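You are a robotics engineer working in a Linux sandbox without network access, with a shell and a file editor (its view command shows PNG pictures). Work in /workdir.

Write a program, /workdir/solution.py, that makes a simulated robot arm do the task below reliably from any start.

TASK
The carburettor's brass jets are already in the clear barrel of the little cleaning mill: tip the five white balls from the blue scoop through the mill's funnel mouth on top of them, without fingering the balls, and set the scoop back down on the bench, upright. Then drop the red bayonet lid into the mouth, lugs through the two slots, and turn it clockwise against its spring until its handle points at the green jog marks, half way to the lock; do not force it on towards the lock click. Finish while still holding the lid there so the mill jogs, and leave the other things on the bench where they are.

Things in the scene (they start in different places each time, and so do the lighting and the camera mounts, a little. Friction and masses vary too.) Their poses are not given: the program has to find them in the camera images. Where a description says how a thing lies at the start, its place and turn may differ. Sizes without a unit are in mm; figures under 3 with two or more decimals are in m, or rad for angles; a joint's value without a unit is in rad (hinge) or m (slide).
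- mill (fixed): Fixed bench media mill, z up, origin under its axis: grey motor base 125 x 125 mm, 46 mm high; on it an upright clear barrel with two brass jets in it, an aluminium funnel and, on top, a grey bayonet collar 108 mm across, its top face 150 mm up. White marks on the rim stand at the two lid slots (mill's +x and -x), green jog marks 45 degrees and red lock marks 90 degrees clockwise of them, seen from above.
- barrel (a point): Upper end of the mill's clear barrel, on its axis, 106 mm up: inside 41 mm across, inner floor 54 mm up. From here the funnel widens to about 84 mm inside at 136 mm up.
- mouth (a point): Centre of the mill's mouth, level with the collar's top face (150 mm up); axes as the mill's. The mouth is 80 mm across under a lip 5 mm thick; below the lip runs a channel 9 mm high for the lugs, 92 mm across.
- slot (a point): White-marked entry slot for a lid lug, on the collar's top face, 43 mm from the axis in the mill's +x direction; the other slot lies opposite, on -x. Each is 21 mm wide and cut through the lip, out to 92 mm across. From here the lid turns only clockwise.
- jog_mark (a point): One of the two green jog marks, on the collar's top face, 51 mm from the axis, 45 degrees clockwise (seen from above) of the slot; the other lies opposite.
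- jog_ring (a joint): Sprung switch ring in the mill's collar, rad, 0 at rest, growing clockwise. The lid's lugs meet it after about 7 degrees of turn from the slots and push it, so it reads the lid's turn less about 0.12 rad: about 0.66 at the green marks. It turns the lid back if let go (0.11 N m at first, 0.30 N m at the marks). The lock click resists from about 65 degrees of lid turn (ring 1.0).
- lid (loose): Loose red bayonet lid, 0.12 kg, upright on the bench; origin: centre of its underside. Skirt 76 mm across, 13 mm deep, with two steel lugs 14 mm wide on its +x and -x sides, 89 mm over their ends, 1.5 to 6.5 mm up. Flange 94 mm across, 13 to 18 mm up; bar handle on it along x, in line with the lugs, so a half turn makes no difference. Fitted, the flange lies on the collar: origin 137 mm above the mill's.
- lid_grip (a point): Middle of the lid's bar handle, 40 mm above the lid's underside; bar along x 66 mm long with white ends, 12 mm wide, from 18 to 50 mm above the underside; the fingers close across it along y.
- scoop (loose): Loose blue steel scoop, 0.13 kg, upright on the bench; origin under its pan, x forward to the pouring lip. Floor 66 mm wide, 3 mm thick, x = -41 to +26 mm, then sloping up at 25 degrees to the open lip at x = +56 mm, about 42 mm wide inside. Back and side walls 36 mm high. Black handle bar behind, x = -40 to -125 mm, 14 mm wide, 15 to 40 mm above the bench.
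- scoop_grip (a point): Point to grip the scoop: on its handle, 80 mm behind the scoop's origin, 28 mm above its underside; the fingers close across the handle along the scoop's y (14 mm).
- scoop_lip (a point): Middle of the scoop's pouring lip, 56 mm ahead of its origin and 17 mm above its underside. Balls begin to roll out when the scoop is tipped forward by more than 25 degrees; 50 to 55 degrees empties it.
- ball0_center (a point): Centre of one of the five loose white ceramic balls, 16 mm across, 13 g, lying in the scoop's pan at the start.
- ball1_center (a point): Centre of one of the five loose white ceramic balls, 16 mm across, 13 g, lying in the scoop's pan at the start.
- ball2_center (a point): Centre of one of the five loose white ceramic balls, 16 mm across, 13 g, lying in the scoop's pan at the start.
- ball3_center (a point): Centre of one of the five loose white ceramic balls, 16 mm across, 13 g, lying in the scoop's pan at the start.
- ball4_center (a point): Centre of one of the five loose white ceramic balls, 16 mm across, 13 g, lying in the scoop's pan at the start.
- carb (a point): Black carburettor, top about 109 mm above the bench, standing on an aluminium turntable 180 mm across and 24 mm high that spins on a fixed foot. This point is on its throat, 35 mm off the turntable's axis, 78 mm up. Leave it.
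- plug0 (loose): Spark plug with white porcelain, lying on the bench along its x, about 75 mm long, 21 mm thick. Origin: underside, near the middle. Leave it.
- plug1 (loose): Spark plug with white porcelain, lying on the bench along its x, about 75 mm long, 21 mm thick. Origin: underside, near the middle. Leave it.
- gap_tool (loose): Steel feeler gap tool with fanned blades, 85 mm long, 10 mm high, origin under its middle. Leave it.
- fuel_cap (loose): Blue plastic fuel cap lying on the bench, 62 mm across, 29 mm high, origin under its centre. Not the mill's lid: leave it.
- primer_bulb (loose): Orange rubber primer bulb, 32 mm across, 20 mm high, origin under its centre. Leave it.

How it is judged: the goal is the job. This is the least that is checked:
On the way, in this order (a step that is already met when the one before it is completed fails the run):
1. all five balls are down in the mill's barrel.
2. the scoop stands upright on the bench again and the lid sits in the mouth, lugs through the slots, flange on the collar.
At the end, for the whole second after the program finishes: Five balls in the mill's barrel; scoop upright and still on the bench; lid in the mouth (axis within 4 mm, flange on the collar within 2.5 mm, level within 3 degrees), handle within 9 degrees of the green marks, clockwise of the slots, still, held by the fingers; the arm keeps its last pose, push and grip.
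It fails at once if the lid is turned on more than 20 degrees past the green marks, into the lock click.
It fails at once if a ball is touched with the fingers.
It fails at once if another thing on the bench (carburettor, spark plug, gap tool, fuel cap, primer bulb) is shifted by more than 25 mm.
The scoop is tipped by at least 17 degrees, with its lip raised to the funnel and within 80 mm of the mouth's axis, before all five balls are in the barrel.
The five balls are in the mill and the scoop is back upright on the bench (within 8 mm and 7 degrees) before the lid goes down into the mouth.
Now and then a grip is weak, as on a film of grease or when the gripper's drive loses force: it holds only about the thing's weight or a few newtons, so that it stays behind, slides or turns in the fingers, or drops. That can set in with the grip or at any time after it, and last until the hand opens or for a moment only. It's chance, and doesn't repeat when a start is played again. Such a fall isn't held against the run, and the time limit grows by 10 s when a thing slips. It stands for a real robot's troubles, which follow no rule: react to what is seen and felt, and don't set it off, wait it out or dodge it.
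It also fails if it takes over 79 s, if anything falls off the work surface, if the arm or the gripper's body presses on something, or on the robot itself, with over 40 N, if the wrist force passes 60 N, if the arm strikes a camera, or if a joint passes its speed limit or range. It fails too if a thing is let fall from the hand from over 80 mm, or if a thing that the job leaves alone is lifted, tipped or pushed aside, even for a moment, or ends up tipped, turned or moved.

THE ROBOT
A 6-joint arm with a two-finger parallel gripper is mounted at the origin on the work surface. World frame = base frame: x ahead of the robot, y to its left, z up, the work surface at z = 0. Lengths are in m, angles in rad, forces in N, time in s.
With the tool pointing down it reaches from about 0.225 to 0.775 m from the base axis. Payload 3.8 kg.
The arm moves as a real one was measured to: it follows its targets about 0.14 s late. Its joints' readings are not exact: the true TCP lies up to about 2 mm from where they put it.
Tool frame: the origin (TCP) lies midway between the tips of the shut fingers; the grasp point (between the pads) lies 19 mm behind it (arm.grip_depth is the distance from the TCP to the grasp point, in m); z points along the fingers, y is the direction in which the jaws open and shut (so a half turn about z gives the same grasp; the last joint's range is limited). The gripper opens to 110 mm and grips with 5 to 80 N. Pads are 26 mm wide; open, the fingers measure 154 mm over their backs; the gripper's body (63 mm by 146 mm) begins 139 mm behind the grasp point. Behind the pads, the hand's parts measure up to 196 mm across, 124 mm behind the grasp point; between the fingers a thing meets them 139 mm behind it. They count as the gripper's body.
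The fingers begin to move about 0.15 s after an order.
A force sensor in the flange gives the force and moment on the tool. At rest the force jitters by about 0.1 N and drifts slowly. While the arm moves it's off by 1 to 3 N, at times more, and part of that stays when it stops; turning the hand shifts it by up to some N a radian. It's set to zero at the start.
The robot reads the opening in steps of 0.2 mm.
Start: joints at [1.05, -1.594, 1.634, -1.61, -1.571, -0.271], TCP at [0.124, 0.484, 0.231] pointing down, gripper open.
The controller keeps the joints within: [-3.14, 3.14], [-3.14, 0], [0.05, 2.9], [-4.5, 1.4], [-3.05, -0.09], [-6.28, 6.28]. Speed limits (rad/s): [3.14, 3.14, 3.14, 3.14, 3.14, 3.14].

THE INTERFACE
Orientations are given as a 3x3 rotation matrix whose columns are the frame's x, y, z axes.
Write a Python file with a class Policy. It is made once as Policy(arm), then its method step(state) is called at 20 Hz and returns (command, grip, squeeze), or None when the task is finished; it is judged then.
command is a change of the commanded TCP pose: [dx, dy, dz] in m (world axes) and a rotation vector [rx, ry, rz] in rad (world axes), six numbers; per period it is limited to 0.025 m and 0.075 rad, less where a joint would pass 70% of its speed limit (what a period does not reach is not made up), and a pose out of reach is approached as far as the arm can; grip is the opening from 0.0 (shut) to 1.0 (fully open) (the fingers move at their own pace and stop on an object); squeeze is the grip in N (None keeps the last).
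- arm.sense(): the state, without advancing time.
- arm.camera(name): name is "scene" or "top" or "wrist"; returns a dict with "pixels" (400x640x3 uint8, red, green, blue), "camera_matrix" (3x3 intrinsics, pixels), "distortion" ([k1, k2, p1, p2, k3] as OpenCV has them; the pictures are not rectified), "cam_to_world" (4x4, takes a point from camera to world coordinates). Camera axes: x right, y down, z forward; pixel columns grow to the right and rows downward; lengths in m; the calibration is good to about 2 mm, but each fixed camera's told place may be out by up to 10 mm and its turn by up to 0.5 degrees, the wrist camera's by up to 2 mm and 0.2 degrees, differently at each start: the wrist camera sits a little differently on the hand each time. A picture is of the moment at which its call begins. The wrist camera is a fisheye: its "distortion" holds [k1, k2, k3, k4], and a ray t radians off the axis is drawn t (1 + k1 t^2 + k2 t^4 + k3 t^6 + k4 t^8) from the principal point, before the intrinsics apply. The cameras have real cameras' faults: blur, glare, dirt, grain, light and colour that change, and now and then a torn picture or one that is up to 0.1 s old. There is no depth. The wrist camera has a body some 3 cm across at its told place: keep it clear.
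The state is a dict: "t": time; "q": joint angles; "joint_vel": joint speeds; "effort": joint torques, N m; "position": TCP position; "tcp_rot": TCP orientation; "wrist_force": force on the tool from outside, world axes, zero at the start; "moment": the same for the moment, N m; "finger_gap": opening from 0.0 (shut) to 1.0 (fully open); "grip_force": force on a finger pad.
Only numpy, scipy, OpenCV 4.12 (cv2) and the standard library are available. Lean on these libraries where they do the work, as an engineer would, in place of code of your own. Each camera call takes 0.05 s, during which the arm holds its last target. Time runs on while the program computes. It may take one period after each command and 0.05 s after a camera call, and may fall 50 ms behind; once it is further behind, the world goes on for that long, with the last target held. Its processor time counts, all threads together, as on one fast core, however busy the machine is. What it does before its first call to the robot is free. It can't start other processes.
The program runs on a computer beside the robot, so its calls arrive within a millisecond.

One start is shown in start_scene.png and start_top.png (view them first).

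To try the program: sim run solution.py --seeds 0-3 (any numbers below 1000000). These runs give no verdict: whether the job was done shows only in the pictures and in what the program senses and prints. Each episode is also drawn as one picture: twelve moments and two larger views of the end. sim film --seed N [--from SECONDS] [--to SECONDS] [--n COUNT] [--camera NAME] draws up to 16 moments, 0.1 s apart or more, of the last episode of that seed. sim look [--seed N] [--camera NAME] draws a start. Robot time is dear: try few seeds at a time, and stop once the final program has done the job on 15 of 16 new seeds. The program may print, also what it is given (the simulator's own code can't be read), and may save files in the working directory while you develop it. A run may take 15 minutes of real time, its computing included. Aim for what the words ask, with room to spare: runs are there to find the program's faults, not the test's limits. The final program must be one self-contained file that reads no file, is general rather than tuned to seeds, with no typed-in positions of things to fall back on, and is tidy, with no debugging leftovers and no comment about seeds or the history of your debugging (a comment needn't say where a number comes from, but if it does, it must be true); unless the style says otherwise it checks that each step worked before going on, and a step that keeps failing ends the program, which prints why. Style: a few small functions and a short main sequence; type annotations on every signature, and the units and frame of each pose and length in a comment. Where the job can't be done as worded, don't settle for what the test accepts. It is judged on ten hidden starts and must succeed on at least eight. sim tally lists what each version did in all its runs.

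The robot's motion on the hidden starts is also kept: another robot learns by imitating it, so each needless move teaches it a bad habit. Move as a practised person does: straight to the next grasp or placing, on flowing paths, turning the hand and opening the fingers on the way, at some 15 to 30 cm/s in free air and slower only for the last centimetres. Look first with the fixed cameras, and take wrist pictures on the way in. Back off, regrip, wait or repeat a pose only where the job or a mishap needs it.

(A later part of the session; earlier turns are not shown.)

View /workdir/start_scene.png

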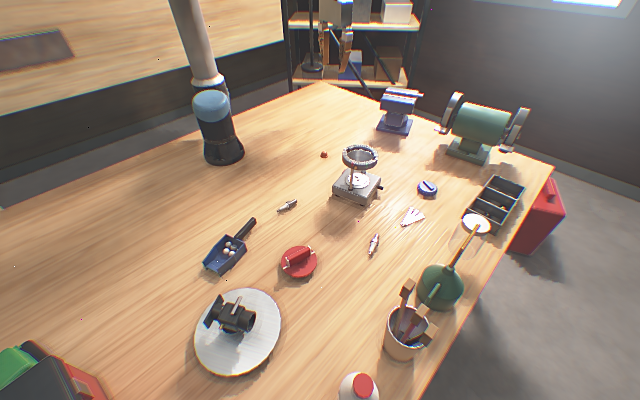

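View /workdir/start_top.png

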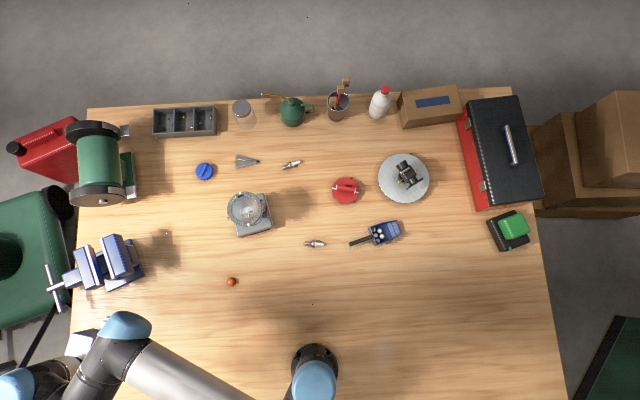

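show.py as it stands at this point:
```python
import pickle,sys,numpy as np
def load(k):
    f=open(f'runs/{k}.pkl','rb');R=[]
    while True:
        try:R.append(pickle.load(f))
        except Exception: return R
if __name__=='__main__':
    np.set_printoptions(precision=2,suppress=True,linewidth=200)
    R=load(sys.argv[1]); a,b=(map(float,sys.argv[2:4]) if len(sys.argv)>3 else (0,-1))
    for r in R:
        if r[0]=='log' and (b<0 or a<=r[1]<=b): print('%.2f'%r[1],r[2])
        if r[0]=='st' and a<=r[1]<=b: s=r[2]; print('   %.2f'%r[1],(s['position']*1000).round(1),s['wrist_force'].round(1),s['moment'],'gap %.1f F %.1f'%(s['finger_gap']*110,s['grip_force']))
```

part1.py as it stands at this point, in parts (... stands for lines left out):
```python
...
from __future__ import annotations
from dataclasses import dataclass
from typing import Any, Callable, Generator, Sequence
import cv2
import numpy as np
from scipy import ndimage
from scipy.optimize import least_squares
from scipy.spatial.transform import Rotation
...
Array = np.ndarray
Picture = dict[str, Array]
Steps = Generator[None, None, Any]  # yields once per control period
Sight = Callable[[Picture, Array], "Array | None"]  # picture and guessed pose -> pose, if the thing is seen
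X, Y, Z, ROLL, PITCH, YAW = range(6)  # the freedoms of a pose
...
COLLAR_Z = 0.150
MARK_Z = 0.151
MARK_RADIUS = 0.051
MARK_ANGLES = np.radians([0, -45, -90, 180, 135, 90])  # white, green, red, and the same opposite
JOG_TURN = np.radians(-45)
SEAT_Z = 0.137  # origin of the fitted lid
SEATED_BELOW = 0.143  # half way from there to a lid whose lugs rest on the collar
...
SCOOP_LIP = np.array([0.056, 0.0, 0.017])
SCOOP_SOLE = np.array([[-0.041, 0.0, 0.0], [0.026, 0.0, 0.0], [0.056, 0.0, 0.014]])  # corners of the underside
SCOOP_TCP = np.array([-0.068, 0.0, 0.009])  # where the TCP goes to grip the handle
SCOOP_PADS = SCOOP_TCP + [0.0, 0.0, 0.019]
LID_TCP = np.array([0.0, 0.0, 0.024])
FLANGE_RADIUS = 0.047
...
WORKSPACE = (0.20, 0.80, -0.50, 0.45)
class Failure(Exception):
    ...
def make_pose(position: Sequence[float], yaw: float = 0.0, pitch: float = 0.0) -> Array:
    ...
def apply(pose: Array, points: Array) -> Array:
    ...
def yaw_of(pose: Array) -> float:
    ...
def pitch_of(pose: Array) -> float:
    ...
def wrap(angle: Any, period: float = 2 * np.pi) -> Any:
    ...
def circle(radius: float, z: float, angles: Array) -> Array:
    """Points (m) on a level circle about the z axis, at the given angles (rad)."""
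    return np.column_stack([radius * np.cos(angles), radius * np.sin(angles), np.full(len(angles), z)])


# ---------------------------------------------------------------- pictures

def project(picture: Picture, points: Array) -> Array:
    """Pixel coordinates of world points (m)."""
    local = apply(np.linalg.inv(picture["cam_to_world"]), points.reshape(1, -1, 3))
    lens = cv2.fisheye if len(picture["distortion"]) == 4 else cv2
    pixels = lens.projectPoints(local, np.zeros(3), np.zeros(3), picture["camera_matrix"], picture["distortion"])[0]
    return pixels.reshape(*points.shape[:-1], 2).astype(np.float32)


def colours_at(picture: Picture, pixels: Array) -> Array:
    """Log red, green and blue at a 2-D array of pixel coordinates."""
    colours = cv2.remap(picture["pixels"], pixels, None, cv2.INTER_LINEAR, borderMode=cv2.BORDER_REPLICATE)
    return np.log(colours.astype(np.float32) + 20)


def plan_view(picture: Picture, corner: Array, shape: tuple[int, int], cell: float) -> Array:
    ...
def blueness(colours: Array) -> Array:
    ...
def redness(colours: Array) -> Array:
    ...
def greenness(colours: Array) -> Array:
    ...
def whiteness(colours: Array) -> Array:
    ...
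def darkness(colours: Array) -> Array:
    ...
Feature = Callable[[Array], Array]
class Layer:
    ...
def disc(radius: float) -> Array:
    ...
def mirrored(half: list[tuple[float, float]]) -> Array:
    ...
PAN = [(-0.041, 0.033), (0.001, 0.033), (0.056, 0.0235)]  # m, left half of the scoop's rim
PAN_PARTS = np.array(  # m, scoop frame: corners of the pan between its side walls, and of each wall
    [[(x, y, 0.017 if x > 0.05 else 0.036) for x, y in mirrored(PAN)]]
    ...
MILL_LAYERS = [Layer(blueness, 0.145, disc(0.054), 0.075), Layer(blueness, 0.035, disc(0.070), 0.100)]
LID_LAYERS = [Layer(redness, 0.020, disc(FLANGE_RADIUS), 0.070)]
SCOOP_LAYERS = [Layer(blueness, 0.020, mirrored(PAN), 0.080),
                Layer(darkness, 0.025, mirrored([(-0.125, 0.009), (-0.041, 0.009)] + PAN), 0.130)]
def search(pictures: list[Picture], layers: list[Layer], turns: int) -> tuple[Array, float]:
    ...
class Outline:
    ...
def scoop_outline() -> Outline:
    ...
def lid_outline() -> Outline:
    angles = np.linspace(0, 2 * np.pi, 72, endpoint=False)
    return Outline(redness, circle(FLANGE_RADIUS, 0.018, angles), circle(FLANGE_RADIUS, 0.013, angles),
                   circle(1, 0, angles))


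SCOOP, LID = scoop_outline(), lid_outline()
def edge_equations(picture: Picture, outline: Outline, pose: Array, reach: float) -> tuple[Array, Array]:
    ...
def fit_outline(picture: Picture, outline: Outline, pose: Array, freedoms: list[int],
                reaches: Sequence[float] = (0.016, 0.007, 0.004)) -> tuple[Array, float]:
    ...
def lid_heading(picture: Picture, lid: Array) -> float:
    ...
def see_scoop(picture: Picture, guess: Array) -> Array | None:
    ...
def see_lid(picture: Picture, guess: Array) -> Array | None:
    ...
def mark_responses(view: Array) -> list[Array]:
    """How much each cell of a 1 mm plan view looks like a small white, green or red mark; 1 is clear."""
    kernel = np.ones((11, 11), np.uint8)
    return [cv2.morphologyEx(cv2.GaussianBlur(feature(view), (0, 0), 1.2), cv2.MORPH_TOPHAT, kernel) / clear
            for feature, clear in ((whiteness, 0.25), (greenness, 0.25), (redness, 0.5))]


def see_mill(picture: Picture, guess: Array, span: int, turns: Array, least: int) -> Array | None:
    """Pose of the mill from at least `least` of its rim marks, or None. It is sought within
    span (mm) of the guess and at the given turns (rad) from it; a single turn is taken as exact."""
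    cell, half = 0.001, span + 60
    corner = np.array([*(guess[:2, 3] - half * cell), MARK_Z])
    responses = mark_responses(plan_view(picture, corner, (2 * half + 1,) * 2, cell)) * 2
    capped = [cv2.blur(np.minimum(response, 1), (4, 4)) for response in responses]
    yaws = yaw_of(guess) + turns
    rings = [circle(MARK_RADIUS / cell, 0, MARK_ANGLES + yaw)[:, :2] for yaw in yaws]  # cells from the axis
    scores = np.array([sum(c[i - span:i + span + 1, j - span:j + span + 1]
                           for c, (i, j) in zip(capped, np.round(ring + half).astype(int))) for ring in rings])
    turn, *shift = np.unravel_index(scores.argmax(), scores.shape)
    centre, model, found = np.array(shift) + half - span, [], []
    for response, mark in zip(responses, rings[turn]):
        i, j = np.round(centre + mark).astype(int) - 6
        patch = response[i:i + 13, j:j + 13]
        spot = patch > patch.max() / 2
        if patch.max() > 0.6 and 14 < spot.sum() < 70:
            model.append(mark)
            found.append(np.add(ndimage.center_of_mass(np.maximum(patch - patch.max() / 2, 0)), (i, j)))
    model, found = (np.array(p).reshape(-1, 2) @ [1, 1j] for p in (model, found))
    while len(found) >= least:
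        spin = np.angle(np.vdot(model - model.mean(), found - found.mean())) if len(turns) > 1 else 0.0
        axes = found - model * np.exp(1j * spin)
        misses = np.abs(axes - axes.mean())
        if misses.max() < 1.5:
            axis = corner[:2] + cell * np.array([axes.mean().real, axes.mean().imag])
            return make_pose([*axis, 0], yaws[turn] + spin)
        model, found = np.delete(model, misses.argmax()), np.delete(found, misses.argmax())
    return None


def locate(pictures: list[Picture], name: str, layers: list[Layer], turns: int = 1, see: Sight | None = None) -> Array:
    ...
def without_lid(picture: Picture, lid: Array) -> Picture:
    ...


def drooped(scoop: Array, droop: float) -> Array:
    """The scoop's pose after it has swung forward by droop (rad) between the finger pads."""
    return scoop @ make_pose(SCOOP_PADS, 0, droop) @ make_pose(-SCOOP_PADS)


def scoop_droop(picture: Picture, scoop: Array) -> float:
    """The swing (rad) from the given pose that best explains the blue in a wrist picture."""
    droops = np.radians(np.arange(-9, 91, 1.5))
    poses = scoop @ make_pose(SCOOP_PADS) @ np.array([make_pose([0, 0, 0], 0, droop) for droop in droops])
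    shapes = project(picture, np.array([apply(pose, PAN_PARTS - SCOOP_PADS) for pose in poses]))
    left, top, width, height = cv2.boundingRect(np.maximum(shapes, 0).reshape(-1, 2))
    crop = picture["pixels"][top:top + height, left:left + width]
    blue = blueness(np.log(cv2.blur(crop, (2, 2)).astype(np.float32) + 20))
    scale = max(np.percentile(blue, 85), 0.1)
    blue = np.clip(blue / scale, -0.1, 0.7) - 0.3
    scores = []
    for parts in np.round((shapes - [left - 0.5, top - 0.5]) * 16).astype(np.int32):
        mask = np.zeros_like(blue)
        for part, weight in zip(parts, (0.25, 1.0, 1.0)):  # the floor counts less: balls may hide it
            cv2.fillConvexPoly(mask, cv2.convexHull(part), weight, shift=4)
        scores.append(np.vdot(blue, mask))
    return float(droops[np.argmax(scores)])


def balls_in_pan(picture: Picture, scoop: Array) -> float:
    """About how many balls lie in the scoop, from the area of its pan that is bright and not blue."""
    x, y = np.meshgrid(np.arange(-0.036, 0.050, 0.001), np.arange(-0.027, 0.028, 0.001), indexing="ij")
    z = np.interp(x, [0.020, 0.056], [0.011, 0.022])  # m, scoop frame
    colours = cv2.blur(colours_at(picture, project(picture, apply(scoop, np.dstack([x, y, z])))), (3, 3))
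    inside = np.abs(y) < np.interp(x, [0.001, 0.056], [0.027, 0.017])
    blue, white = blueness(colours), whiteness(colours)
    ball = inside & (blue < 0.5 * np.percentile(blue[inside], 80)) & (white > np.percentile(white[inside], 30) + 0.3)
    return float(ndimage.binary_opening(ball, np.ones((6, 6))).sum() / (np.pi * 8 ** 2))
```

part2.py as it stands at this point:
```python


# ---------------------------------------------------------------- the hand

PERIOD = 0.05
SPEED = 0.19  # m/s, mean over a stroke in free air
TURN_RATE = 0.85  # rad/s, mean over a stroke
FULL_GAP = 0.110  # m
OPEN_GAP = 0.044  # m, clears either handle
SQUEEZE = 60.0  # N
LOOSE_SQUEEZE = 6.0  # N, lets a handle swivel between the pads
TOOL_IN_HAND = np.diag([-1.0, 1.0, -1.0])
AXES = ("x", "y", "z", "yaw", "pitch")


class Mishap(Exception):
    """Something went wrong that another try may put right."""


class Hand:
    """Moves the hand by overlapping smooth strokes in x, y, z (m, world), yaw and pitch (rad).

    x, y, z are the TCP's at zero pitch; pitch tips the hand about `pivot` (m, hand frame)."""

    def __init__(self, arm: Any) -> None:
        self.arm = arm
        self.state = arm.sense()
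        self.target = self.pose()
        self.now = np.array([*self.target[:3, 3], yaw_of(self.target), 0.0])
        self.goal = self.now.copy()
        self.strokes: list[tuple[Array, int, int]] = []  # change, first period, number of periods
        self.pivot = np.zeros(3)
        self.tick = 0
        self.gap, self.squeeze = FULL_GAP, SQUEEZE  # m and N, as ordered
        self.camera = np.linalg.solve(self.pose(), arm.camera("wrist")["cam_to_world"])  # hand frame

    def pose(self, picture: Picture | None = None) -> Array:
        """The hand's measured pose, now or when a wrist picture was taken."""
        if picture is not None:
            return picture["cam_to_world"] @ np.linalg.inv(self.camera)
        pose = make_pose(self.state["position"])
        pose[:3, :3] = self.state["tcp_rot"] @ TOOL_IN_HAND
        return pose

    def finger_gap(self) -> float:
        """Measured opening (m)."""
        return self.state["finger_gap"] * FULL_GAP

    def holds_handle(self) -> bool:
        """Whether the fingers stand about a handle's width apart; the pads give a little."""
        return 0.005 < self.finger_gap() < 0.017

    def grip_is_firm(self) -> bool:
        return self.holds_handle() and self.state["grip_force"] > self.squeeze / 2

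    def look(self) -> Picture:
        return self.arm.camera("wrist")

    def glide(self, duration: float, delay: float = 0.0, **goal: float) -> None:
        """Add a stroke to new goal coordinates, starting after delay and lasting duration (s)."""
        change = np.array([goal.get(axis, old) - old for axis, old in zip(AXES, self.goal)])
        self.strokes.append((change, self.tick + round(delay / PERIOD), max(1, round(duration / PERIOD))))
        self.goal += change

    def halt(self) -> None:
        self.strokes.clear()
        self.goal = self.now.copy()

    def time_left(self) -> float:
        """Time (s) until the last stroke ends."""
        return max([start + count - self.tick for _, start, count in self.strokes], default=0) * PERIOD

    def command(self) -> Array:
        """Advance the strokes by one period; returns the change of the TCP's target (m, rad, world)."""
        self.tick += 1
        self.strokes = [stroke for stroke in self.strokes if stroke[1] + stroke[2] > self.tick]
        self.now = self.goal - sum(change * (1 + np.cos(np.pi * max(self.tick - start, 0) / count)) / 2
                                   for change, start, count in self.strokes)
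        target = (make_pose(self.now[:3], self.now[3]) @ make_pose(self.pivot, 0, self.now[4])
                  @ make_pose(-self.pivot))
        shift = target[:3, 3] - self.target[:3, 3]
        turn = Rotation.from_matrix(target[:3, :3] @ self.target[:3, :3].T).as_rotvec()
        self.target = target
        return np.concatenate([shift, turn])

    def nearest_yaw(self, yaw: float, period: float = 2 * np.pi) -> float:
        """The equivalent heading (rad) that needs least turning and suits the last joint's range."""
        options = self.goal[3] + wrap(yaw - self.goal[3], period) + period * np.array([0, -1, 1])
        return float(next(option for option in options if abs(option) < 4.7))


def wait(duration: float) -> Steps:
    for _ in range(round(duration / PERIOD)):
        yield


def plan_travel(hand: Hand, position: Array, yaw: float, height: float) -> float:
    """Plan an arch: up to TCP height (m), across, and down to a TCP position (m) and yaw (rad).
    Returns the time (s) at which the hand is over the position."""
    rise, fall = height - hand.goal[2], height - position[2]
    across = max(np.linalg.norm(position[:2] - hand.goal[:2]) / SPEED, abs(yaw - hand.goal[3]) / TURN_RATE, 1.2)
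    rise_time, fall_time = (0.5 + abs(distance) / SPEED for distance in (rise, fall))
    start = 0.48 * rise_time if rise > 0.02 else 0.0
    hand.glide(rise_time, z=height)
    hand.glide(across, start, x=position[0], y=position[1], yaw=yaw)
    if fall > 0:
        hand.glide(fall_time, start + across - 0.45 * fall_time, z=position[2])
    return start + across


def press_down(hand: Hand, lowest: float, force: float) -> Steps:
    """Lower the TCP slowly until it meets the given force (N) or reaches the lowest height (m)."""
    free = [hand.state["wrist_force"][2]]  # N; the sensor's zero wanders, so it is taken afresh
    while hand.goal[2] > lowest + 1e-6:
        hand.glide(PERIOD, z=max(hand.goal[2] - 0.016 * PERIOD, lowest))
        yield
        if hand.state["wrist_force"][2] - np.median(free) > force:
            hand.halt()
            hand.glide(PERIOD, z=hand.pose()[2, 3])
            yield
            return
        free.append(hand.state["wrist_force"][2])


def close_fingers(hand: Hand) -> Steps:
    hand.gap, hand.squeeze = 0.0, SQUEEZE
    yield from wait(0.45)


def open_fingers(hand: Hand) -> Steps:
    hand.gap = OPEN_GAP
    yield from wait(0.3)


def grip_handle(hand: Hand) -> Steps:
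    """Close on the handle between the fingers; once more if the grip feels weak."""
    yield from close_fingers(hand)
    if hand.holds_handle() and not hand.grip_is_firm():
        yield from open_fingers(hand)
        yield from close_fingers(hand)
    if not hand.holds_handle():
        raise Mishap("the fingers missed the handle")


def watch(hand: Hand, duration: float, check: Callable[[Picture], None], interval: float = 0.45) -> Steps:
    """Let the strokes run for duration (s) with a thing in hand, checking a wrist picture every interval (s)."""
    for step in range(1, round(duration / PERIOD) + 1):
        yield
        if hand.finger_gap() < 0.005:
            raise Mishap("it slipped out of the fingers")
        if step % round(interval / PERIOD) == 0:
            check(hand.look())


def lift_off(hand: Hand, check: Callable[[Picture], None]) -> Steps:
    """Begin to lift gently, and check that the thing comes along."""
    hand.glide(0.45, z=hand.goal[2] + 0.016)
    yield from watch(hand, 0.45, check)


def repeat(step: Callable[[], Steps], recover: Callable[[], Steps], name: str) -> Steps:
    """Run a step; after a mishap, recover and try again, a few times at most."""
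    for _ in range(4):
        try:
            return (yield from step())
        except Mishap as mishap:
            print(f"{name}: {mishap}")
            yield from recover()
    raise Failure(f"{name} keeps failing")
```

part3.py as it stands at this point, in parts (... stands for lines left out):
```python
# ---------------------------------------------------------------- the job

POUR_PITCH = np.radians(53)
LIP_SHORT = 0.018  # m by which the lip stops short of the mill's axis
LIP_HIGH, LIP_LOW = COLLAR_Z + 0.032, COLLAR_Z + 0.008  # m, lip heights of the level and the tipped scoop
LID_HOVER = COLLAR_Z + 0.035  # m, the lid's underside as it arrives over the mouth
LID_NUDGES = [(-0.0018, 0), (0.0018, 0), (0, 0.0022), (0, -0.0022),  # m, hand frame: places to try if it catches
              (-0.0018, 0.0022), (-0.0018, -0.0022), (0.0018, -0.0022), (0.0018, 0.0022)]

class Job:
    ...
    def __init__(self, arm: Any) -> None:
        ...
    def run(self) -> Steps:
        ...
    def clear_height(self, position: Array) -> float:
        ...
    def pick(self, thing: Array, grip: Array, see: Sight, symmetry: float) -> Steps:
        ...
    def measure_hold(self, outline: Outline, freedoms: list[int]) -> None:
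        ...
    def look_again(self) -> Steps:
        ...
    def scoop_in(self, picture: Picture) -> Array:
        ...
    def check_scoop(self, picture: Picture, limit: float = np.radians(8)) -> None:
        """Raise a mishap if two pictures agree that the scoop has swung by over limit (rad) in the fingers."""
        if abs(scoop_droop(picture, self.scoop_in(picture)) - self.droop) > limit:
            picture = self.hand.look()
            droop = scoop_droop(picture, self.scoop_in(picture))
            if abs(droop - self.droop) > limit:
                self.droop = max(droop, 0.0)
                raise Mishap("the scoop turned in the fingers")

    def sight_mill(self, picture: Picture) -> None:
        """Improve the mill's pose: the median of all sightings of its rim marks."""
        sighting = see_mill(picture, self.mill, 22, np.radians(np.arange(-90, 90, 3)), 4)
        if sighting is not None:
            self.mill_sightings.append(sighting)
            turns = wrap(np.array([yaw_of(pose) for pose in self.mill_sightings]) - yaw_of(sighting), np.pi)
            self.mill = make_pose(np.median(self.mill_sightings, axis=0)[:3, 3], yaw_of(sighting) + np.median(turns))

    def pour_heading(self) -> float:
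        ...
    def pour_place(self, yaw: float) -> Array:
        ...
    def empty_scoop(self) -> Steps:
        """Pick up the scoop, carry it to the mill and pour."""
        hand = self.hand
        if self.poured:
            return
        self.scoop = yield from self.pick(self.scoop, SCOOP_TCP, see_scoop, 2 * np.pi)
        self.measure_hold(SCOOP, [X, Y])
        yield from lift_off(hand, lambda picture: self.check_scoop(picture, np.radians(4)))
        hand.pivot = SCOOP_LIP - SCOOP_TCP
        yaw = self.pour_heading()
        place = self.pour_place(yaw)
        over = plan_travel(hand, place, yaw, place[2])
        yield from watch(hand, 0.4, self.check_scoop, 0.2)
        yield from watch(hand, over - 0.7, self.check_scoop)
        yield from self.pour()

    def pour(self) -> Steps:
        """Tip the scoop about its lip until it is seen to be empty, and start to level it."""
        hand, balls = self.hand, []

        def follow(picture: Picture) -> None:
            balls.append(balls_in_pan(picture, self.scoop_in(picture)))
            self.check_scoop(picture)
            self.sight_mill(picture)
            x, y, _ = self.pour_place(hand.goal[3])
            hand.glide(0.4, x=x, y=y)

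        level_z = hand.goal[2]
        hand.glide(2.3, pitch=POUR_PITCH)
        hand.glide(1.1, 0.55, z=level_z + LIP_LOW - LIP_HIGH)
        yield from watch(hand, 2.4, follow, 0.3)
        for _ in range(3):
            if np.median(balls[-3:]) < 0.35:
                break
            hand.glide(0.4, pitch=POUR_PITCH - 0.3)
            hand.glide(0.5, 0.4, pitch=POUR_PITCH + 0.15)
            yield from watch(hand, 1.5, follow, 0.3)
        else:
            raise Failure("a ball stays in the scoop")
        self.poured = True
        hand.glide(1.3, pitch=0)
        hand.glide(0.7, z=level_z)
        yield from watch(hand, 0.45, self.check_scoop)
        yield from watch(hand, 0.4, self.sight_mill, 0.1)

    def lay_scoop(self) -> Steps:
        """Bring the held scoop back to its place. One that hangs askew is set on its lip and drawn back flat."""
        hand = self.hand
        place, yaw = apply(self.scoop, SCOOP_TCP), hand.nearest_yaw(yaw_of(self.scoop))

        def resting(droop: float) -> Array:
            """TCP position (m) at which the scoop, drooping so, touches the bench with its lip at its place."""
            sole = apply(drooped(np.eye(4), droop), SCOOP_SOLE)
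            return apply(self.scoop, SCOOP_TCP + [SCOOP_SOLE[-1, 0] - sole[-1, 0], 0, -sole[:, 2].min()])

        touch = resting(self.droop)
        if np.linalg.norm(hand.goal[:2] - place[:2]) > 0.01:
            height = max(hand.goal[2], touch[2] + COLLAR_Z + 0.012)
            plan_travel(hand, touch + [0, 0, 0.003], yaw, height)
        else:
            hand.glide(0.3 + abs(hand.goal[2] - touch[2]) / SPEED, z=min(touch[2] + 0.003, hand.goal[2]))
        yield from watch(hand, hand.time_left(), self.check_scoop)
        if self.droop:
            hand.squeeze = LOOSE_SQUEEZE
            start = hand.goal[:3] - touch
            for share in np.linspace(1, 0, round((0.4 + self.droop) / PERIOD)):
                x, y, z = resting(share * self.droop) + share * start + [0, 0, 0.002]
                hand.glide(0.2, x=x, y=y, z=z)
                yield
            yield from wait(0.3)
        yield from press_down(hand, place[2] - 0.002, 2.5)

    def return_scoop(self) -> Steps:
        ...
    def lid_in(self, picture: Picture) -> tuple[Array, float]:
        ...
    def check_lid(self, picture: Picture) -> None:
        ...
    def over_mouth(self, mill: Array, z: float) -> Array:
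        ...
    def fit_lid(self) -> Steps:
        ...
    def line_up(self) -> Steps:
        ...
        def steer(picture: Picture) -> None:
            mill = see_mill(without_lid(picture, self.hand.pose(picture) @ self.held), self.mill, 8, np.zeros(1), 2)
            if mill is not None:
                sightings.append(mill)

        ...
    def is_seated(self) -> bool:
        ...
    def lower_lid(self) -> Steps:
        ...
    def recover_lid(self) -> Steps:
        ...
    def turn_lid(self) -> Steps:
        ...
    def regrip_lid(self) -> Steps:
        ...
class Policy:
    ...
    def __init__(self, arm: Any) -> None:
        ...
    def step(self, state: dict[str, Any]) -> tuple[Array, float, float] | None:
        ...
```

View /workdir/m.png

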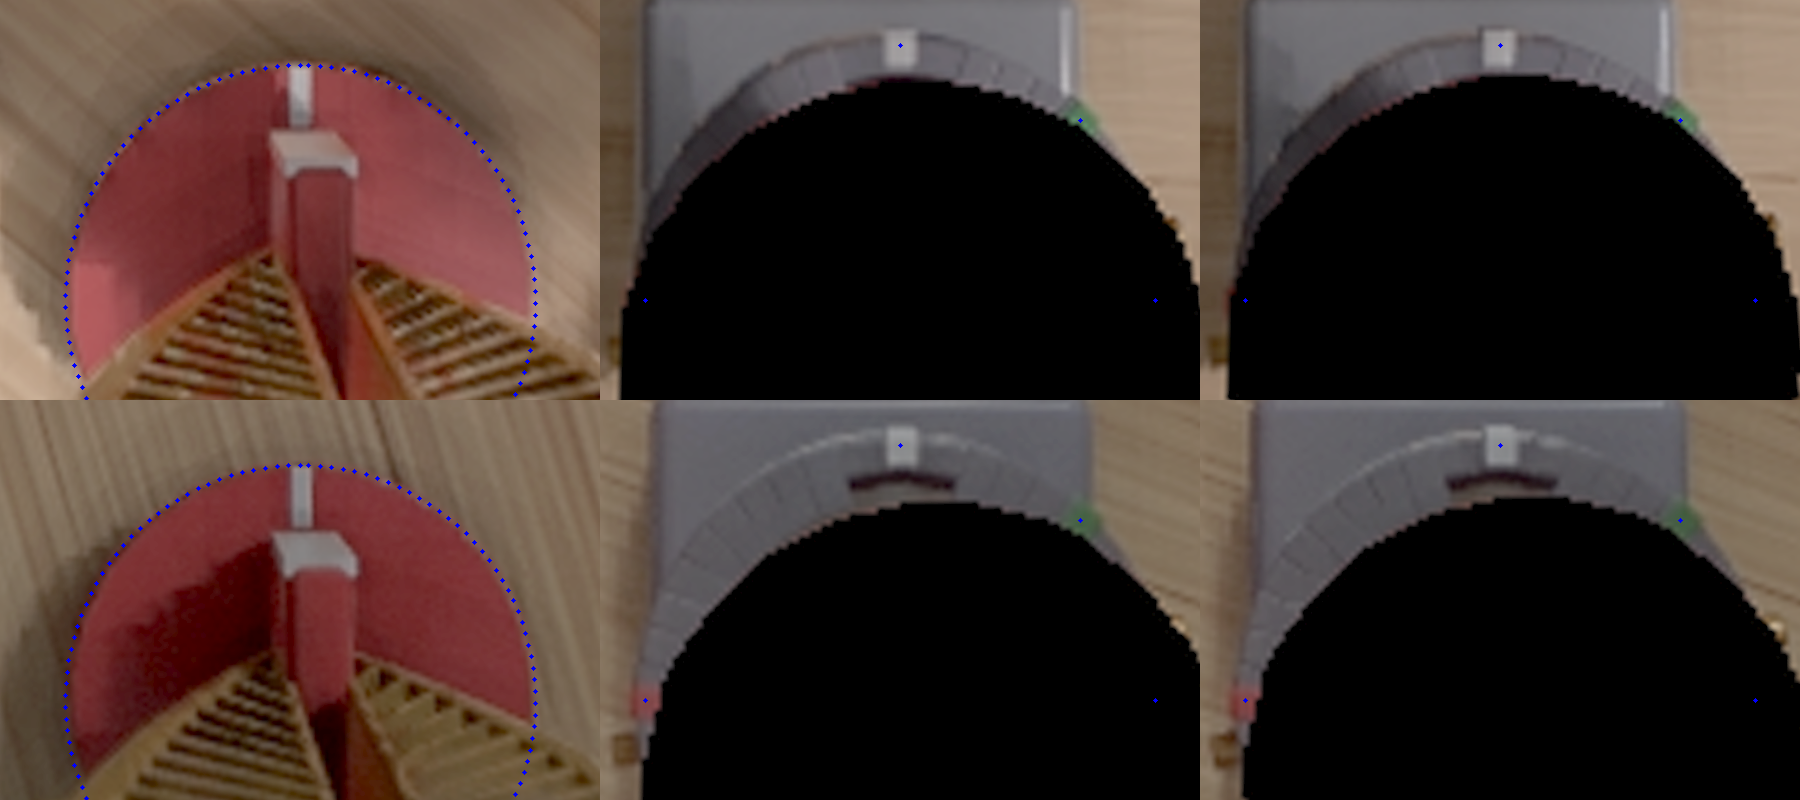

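```bash
cd /workdir; python3 - <<'E'
s=open('part1.py').read()
s=s.replace('''    return Outline(redness, circle(FLANGE_RADIUS, 0.018, angles), circle(FLANGE_RADIUS, 0.013, angles),
                   circle(1, 0, angles))''','''    edge = circle(FLANGE_RADIUS, 0.018, angles)  # the flange's side lies in shade: only its top edge shows
    return Outline(redness, edge, edge, circle(1, 0, angles))''')
s=s.replace('''    responses = mark_responses(plan_view(picture, corner, (2 * half + 1,) * 2, cell)) * 2
''','''    view = plan_view(picture, corner, (2 * half + 1,) * 2, cell)
    blacked_out = view.max(axis=-1) < np.log(BLACK + 0.5)
    responses = mark_responses(view) * 2
''')
s=s.replace("if patch.max() > 0.6 and 14 < spot.sum() < 70:","whole = not blacked_out[i + 2:i + 11, j + 2:j + 11].any()\n        if whole and patch.max() > 0.6 and 14 < spot.sum() < 70:")
s=s.replace(".astype(np.float32) + 20)",".astype(np.float32) + BLACK)")
s=s.replace("def project(","BLACK = 20  # grey levels added before taking logs, which quiets the grain in the dark\n\n\ndef project(")
a=s.index("def balls_in_pan")
s=s[:a]+'''def balls_in_pan(picture: Picture, scoop: Array) -> float:
    """About how many balls lie in the scoop, from the area of small pale patches in its pan."""
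    x, y = np.meshgrid(np.arange(-0.036, 0.052, 0.001), np.arange(-0.027, 0.028, 0.001), indexing="ij")
    z = np.interp(x, [0.020, 0.056], [0.011, 0.022])  # m, scoop frame
    colours = cv2.blur(colours_at(picture, project(picture, apply(scoop, np.dstack([x, y, z])))), (3, 3))
    inside = np.abs(y) < np.interp(x, [0.001, 0.056], [0.027, 0.017])
    blue = blueness(colours)
    patches = cv2.morphologyEx(whiteness(colours), cv2.MORPH_TOPHAT, np.ones((21, 21), np.uint8))  # not broad glare
    ball = inside & (patches > 0.3) & (blue < 0.5 * np.percentile(blue[inside], 80))
    return float(ndimage.binary_opening(ball, np.ones((6, 6))).sum() / (np.pi * 8 ** 2))
'''
open('part1.py','w').write(s)
E
cat > t2.py <<'E'
from part1 import *
from show import load
import sys,time
for k in sys.argv[1:]:
    R=load(k); st=[r for r in R if r[0]=='st']; pics=[r for r in R if r[0]=='pic' and r[2]=='wrist']
    H=make_pose(st[0][2]['position']);H[:3,:3]=st[0][2]['tcp_rot']@np.diag([-1,1,-1.]); C=np.linalg.solve(H,pics[0][3]['cam_to_world'])
    held=None; t0=next(r[1] for r in st if r[2]['grip_force']>20); t1=next((r[1] for r in st if r[1]>t0 and r[2]['grip_force']<1),99); o=[]
    for r in pics:
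        if t0<r[1]<t1:
            p=r[3]; h=p['cam_to_world']@np.linalg.inv(C)
            if held is None: held=np.linalg.solve(h,fit_outline(p,SCOOP,h@make_pose(-SCOOP_TCP),[X,Y])[0])
            o.append('%.0f°:%.0f/%.1f'%(np.degrees(pitch_of(h)),np.degrees(scoop_droop(p,h@held)),balls_in_pan(p,h@held)))
    print(k,*o[:36])
E
python3 t2.py 0 1 2 3 4 5
cat > t4.py <<'E'
from part1 import *
from show import load
for k,ts,mill in ((4,(18.95,21.65,21.8,21.95),(467,153.9,4.4)),(5,(18.9,22.1,22.25,22.4),(510.3,256,21.3))):
    R=load(k); st=[r for r in R if r[0]=='st']; pics=[r for r in R if r[0]=='pic' and r[2]=='wrist']
    H=make_pose(st[0][2]['position']);H[:3,:3]=st[0][2]['tcp_rot']@np.diag([-1,1,-1.]); C=np.linalg.solve(H,pics[0][3]['cam_to_world'])
    for i,t in enumerate(ts):
        p=min(pics,key=lambda r:abs(r[1]-t))[3]; h=p['cam_to_world']@np.linalg.inv(C)
        pose,sh=fit_outline(p,LID,h@make_pose(-LID_TCP),[X,Y,Z],(.007,.004)); ray=np.linalg.solve(h,pose)[:3,3]-C[:3,3]; hd=C[:3,3]+ray*(-.024-C[2,3])/ray[2]
        M=make_pose([mill[0]/1e3,mill[1]/1e3,0],yaw_of(h)); m=see_mill(without_lid(p,h@make_pose(hd)),M,8,np.zeros(1),1) if i else None
        print(k,t,(hd*1e3).round(2),round((ray+C[:3,3])[2]*1e3,1),None if m is None else (np.linalg.solve(M,m)[:2,3]*1e3).round(2))
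E
python3 t4.py
```

```text
0 -0°:2/5.3 0°:2/5.3 0°:2/5.0 0°:2/5.3 0°:0/4.7 0°:0/5.7 0°:0/5.8 0°:0/5.1 3°:0/4.9 8°:0/4.7 14°:0/4.4 22°:0/4.7 30°:0/2.3 38°:0/0.0 45°:0/0.0 50°:0/0.0 54°:0/0.0 55°:0/0.0 44°:0/0.0 35°:0/0.0 25°:0/0.0 16°:0/0.0 0°:0/0.0 0°:0/0.0 -0°:2/0.0 0°:2/0.0 0°:2/0.0
1 0°:2/5.4 -0°:2/5.5 -0°:2/5.5 -0°:2/6.5 0°:2/5.7 -0°:2/5.8 0°:2/5.3 3°:7/5.3 7°:10/4.8 14°:10/4.9 22°:7/5.3 30°:6/2.9 38°:3/0.0 45°:2/0.0 50°:2/0.0 54°:2/0.0 55°:2/0.0 44°:2/0.0 35°:3/0.0 25°:3/0.0 16°:2/0.0 0°:2/0.0 -0°:2/0.0 0°:3/0.0 -0°:2/0.0
2 -0°:3/5.2 0°:3/5.3 0°:3/5.3 0°:3/5.3 0°:3/5.1 0°:3/5.2 0°:3/5.2 0°:3/5.2 0°:3/5.2 0°:3/5.3 1°:3/4.6 5°:3/5.2 13°:3/4.9 24°:3/5.0 34°:3/1.1 44°:3/0.0 50°:3/0.0 53°:3/0.0 46°:3/0.0 38°:3/0.0 57°:3/0.0 62°:3/0.0 62°:3/0.0 51°:3/0.0 40°:3/0.0 58°:3/0.0 63°:3/0.0 63°:3/0.0 52°:3/0.0 41°:0/0.0 59°:0/0.0 64°:3/0.0 64°:3/0.0
3 0°:2/5.0 -0°:2/5.1 -0°:2/5.0 -0°:4/5.1 -0°:2/5.2 0°:2/4.8 -0°:2/5.1 1°:2/6.4 5°:2/5.2 13°:2/4.8 24°:2/5.0 34°:4/1.0 44°:4/0.0 50°:4/0.0 53°:2/0.0 46°:4/0.0 38°:4/0.0 57°:2/0.0 62°:4/0.0 62°:4/0.0 51°:2/0.0 40°:2/0.0 58°:2/0.0 63°:2/0.0 63°:2/0.0 52°:2/0.0 41°:0/0.0 59°:0/0.0 64°:2/0.0 64°:2/0.0
4 -0°:2/5.1 0°:2/5.2 0°:2/5.2 0°:2/5.2 0°:3/5.3 0°:2/6.1 -0°:3/5.6 -0°:3/6.1 1°:2/5.4 5°:2/5.1 13°:2/5.2 24°:2/5.9 34°:4/1.0 44°:2/0.0 50°:2/0.0 53°:2/0.0 45°:2/0.0 39°:2/0.0 33°:2/0.0 27°:2/0.0 21°:2/0.0 2°:3/0.0 -0°:2/0.0 -0°:2/0.0 -0°:3/0.0 0°:3/1.2
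5 -0°:2/5.2 0°:2/5.3 0°:2/5.3 0°:2/5.3 0°:3/5.5 0°:2/4.8 0°:0/5.0 1°:0/5.6 5°:0/4.7 13°:0/4.3 24°:0/4.2 34°:0/0.9 44°:0/0.0 50°:0/0.0 53°:0/0.0 45°:0/0.0 39°:0/0.0 33°:0/0.0 27°:0/0.0 21°:0/0.0 2°:0/0.0 0°:0/0.0 0°:0/0.0 0°:0/0.0 0°:2/0.0
4 18.95 [  0.69   0.28 -24.  ] -26.6 None
4 21.65 [  1.61   0.38 -24.  ] -29.3 [-0.4  -0.05]
4 21.8 [  1.23   0.48 -24.  ] -27.7 [-0.83 -0.06]
4 21.95 [  1.42   0.54 -24.  ] -28.1 [-0.55  0.01]
5 18.9 [  0.41   1.96 -24.  ] -27.4 None
5 22.1 [  0.94   1.93 -24.  ] -28.2 [ 0.3  -0.23]
5 22.25 [  0.7    1.88 -24.  ] -27.2 [ 0.69 -0.13]
5 22.4 [  0.87   1.91 -24.  ] -27.7 [ 0.42 -0.13]
```

```bash
cd /workdir; python3 - <<'E'
s=open('part1.py').read()
a=s.index("def scoop_droop"); b=s.index("def balls_in_pan")
s=s[:a]+'''def scoop_droop(picture: Picture, scoop: Array) -> float:
    """The swing (rad) from the given pose that best explains the blue in a wrist picture."""
    droops = np.radians(np.concatenate([np.arange(-6, 20, 1.0), np.arange(20, 91, 3.0)]))
    swung = (PAN_PARTS - SCOOP_PADS) @ Rotation.from_euler("y", -droops).as_matrix()[:, None] + SCOOP_PADS
    shapes = project(picture, apply(scoop, swung))
    left, top, width, height = cv2.boundingRect(np.maximum(shapes, 0).reshape(-1, 2))
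    crop = cv2.resize(picture["pixels"][top:top + height, left:left + width], None, fx=3, fy=3)
    blue = blueness(np.log(crop.astype(np.float32) + BLACK))
    blue = np.clip(blue / max(np.percentile(blue[::3, ::3], 85), 0.1), -0.3, 0.5) - 0.1
    scores = []
    for parts in np.round(3 * (shapes - [left, top]) + 1).astype(np.int32):
        mask = np.zeros_like(blue)
        for part in parts:
            cv2.fillConvexPoly(mask, cv2.convexHull(part), 1.0)
        scores.append(np.vdot(blue, mask))
    return float(droops[np.argmax(scores)])


'''+s[b:]
s=s.replace("ndimage.center_of_mass(np.maximum(patch - patch.max() / 2, 0))","ndimage.center_of_mass(np.clip(patch / patch.max() - 0.4, 0, 0.2))")
s=s.replace("(0, 0), 1.2)","(0, 0), 0.9)")
open('part1.py','w').write(s)
E
time python3 t2.py 0 1 2 3 4 5; python3 t4.py
```

```text
0 -0°:-1/5.3 0°:-1/5.3 0°:-1/5.0 0°:-1/5.3 0°:0/4.7 0°:-1/5.7 0°:-1/5.8 0°:-1/5.1 3°:-2/4.9 8°:-1/4.7 14°:-2/4.4 22°:-1/4.7 30°:-1/2.3 38°:-2/0.0 45°:-2/0.0 50°:-2/0.0 54°:-2/0.0 55°:-2/0.0 44°:-2/0.0 35°:-2/0.0 25°:-2/0.0 16°:-2/0.0 0°:-2/0.0 0°:-1/0.0 -0°:-1/0.0 0°:-1/0.0 0°:-2/0.0
1 0°:-1/5.4 -0°:0/5.5 -0°:0/5.5 -0°:-1/6.5 0°:0/5.7 -0°:-1/5.8 0°:-1/5.3 3°:6/5.3 7°:7/4.8 14°:7/4.9 22°:4/5.3 30°:1/2.9 38°:-2/0.0 45°:-3/0.0 50°:-2/0.0 54°:-2/0.0 55°:-2/0.0 44°:-2/0.0 35°:-2/0.0 25°:-2/0.0 16°:-2/0.0 0°:-2/0.0 -0°:-1/0.0 0°:-1/0.0 -0°:-1/0.0
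2 -0°:0/5.2 0°:1/5.3 0°:1/5.3 0°:1/5.3 0°:1/5.1 0°:1/5.2 0°:1/5.2 0°:1/5.2 0°:1/5.2 0°:1/5.3 1°:0/4.6 5°:0/5.2 13°:0/4.9 24°:0/5.0 34°:0/1.1 44°:-1/0.0 50°:-2/0.0 53°:-2/0.0 46°:-2/0.0 38°:-2/0.0 57°:-2/0.0 62°:-2/0.0 62°:-2/0.0 51°:-2/0.0 40°:-2/0.0 58°:-1/0.0 63°:-2/0.0 63°:-2/0.0 52°:-3/0.0 41°:-4/0.0 59°:-4/0.0 64°:-2/0.0 64°:-3/0.0
3 0°:0/5.0 -0°:0/5.1 -0°:0/5.0 -0°:0/5.1 -0°:0/5.2 0°:0/4.8 -0°:-1/5.1 1°:-1/6.4 5°:-1/5.2 13°:-1/4.8 24°:-1/5.0 34°:0/1.0 44°:-1/0.0 50°:-1/0.0 53°:-1/0.0 46°:-1/0.0 38°:-1/0.0 57°:-1/0.0 62°:0/0.0 62°:-1/0.0 51°:-2/0.0 40°:-3/0.0 58°:-2/0.0 63°:-2/0.0 63°:-2/0.0 52°:-3/0.0 41°:-4/0.0 59°:-4/0.0 64°:-3/0.0 64°:-3/0.0
4 -0°:-1/5.1 0°:0/5.2 0°:0/5.2 0°:0/5.2 0°:0/5.3 0°:0/6.1 -0°:-1/5.6 -0°:-1/6.1 1°:-1/5.4 5°:-1/5.1 13°:-1/5.2 24°:-1/5.9 34°:0/1.0 44°:-2/0.0 50°:-3/0.0 53°:-3/0.0 45°:-2/0.0 39°:-2/0.0 33°:-2/0.0 27°:-2/0.0 21°:-2/0.0 2°:-2/0.0 -0°:-1/0.0 -0°:-1/0.0 -0°:0/0.0 0°:0/1.2
5 -0°:-1/5.2 0°:-1/5.3 0°:-1/5.3 0°:-1/5.3 0°:0/5.5 0°:0/4.8 0°:0/5.0 1°:-2/5.6 5°:-2/4.7 13°:-1/4.3 24°:-1/4.2 34°:-1/0.9 44°:-3/0.0 50°:-2/0.0 53°:-2/0.0 45°:-2/0.0 39°:-2/0.0 33°:-2/0.0 27°:-3/0.0 21°:-3/0.0 2°:-2/0.0 0°:-1/0.0 0°:-1/0.0 0°:-2/0.0 0°:-2/0.0
4 18.95 [  0.69   0.28 -24.  ] -26.6 None
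4 21.65 [  1.61   0.38 -24.  ] -29.3 [-0.16 -0.08]
4 21.8 [  1.23   0.48 -24.  ] -27.7 [-0.82  0.05]
4 21.95 [  1.42   0.54 -24.  ] -28.1 [-0.35  0.11]
5 18.9 [  0.41   1.96 -24.  ] -27.4 None
5 22.1 [  0.94   1.93 -24.  ] -28.2 [ 0.17 -0.2 ]
5 22.25 [  0.7    1.88 -24.  ] -27.2 [ 0.37 -0.09]
5 22.4 [  0.87   1.91 -24.  ] -27.7 [ 0.3  -0.14]

real	0m3.110s
user	0m3.241s
sys	0m0.360s
```

```bash
cd /workdir; python3 - <<'E'
s=open('part1.py').read()
a=s.index("    centre, model, found = np.array(shift)"); b=s.index("    model, found = (np.array(p)")
s=s[:a]+'''    centre, model, found = np.array(shift) + half - span, [], []
    for response, mark in zip(responses, rings[turn]):
        spot = mark_centre(response, centre + mark)
        if spot is not None and not near_black[tuple(np.round(spot).astype(int))]:
            model.append(mark)
            found.append(spot)
'''+s[b:]
s=s.replace("    blacked_out = view.max(axis=-1) < np.log(BLACK + 0.5)\n","    near_black = ndimage.minimum_filter(view.max(axis=-1), 9) < np.log(BLACK + 0.5)  # a mark there may be cut off\n")
s=s.replace("def see_mill",'''def mark_centre(response: Array, near: Array) -> Array | None:
    """Centre (cells) of the mark-sized spot near the given cell, or None."""
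    i, j = np.round(near).astype(int) - 6
    patch = response[i:i + 13, j:j + 13]
    if patch.max() < 0.6 or not 14 < np.sum(patch > patch.max() / 2) < 70:
        return None
    return np.add(ndimage.center_of_mass(np.clip(patch / patch.max() - 0.4, 0, 0.2)), (i, j))


def see_mill''')
open('part1.py','w').write(s)
E
python3 t4.py
python3 - <<'E'
s=open('/workdir/part2.py').read()
s=s.replace('''        shift = target[:3, 3] - self.target[:3, 3]
        turn = Rotation.from_matrix(target[:3, :3] @ self.target[:3, :3].T).as_rotvec()
        self.target = target
        return''','''        shift = target[:3, 3] - self.target[:3, 3]
        turn = Rotation.from_matrix(target[:3, :3] @ self.target[:3, :3].T).as_rotvec()
        share = 1 / max(1, np.linalg.norm(shift) / MAX_SHIFT, np.linalg.norm(turn) / MAX_TURN)
        shift, turn = share * shift, share * turn  # the rest is sent in later periods
        self.target[:3, 3] += shift
        self.target[:3, :3] = Rotation.from_rotvec(turn).as_matrix() @ self.target[:3, :3]
        return''')
s=s.replace("FULL_GAP = 0.110","MAX_SHIFT, MAX_TURN = 0.022, 0.072  # m and rad per period, within the controller's limits\nFULL_GAP = 0.110")
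open('/workdir/part2.py','w').write(s)
s=open('/workdir/part3.py').read()
s=s.replace("self.mill, 8, np.zeros(1), 2)","self.mill, 8, np.zeros(1), 1)")
a=s.index("        if abs(scoop_droop(picture, self"); b=s.index("    def sight_mill")
s=s[:a]+'''        if scoop_droop(picture, self.scoop_in(picture)) > self.droop + limit:
            picture = self.hand.look()
            droop = scoop_droop(picture, self.scoop_in(picture))
            if droop > self.droop + limit:
                self.droop = droop
                raise Mishap("the scoop turned in the fingers")

'''+s[b:]
a=s.index("    def pour(self)"); b=s.index("    def lay_scoop")
s=s[:a]+'''    def pour(self) -> Steps:
        """Tip the scoop about its lip, steering by the mill's marks, and see that it comes back empty."""
        hand, level_z, balls = self.hand, self.hand.goal[2], []

        def follow(picture: Picture) -> None:
            balls.append(balls_in_pan(picture, self.scoop_in(picture)))
            self.check_scoop(picture, np.radians(12))  # looser, as balls at the lip hide its outline
            self.sight_mill(picture)
            x, y, _ = self.pour_place(hand.goal[3])
            hand.glide(0.4, x=x, y=y)

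        for pitch in POUR_PITCHES:
            hand.glide(2.3, pitch=pitch)
            hand.glide(1.1, 0.55, z=level_z + LIP_LOW - LIP_HIGH)
            yield from watch(hand, 2.3, follow, 0.3)
            hand.glide(1.4, pitch=0)
            hand.glide(0.8, z=level_z)
            yield from watch(hand, 0.9, follow, 0.3)
            self.poured = sum(count < 0.35 for count in balls[-5:]) >= 2  # glare can feign a ball, but not throughout
            if self.poured:
                return
        raise Failure("a ball stays in the scoop")

'''+s[b:]
s=s.replace("POUR_PITCH = np.radians(53)","POUR_PITCHES = np.radians([53, 60, 65])  # steeper each time that a ball stays behind")
s=s.replace("np.radians(4))","np.radians(3.5))")
open('/workdir/part3.py','w').write(s)
E
cat part1.py part2.py part3.py harness.py clear.py > dev.py; time sim run dev.py --seeds 4-9
```

```text
4 18.95 [  0.69   0.28 -24.  ] -26.6 None
4 21.65 [  1.61   0.38 -24.  ] -29.3 [-0.16 -0.08]
4 21.8 [  1.23   0.48 -24.  ] -27.7 [-0.82  0.05]
4 21.95 [  1.42   0.54 -24.  ] -28.1 [-0.35  0.11]
5 18.9 [  0.41   1.96 -24.  ] -27.4 None
5 22.1 [  0.94   1.93 -24.  ] -28.2 [ 0.17 -0.2 ]
5 22.25 [  0.7    1.88 -24.  ] -27.2 [ 0.37 -0.09]
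5 22.4 [  0.87   1.91 -24.  ] -27.7 [ 0.3  -0.14]
seed 4: ran (50.1 s)
  peaks (forces smoothed over 0.04 s; joint_speed as a share of its limit): {'wrist_N': 9.74, 'joint_speed': 0.53}
  printed:
    run 9
    pouring: the scoop turned in the fingers
    fitting the lid: the lid slipped
    fitting the lid: the lid does not go into the mouth
    fitting the lid: it is not where it was expected
    fitting the lid: it is not where it was expected
    Stopped: fitting the lid keeps failing.
seed 5: ran (31.05 s)
  peaks (forces smoothed over 0.04 s; joint_speed as a share of its limit): {'wrist_N': 16.66, 'joint_speed': 0.32}
  printed:
    run 7
    room +x -x +y -y [0.21, 3.2, 1.81, 1.68]
    Done: balls poured, scoop back on the bench, lid held at the jog marks.
seed 6: ran (40.65 s)
  peaks (forces smoothed over 0.04 s; joint_speed as a share of its limit): {'wrist_N': 19.5, 'joint_speed': 0.43}
  printed:
    run 6
    room +x -x +y -y [1.16, 2.17, 1.88, 2.08]
    turning the lid: the handle is not at the marks
    room +x -x +y -y [-0.11, 1.82, 0.03, 1.55]
    Done: balls poured, scoop back on the bench, lid held at the jog marks.
seed 7: ran (32.4 s)
  peaks (forces smoothed over 0.04 s; joint_speed as a share of its limit): {'wrist_N': 11.51, 'joint_speed': 0.41}
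  printed:
    run 8
    room +x -x +y -y [1.23, 2.43, 2.4, 1.67]
    Done: balls poured, scoop back on the bench, lid held at the jog marks.
seed 8: stopped at 30.61 s: the force at the wrist passed 60 N (30.61 s)
  peaks (forces smoothed over 0.04 s; joint_speed as a share of its limit): {'wrist_N': 60.09, 'joint_speed': 0.51}
  printed:
    run 10
    pouring: the scoop turned in the fingers
seed 9: ran (34.5 s)
  peaks (forces smoothed over 0.04 s; joint_speed as a share of its limit): {'wrist_N': 14.37, 'joint_speed': 0.56}
  printed:
    run 11
    room +x -x +y -y [1.09, 2.18, 1.29, 2.64]
    Done: balls poured, scoop back on the bench, lid held at the jog marks.
seed 4 drawn, picture: /workdir/pics/film_29_4.png
seed 5 drawn, picture: /workdir/pics/film_29_5.png
seed 6 drawn, picture: /workdir/pics/film_29_6.png
seed 7 drawn, picture: /workdir/pics/film_29_7.png
seed 8 drawn, picture: /workdir/pics/film_29_8.png
seed 9 drawn, picture: /workdir/pics/film_29_9.png
6 run

real	2m41.741s
user	0m0.043s
sys	0m0.004s
```

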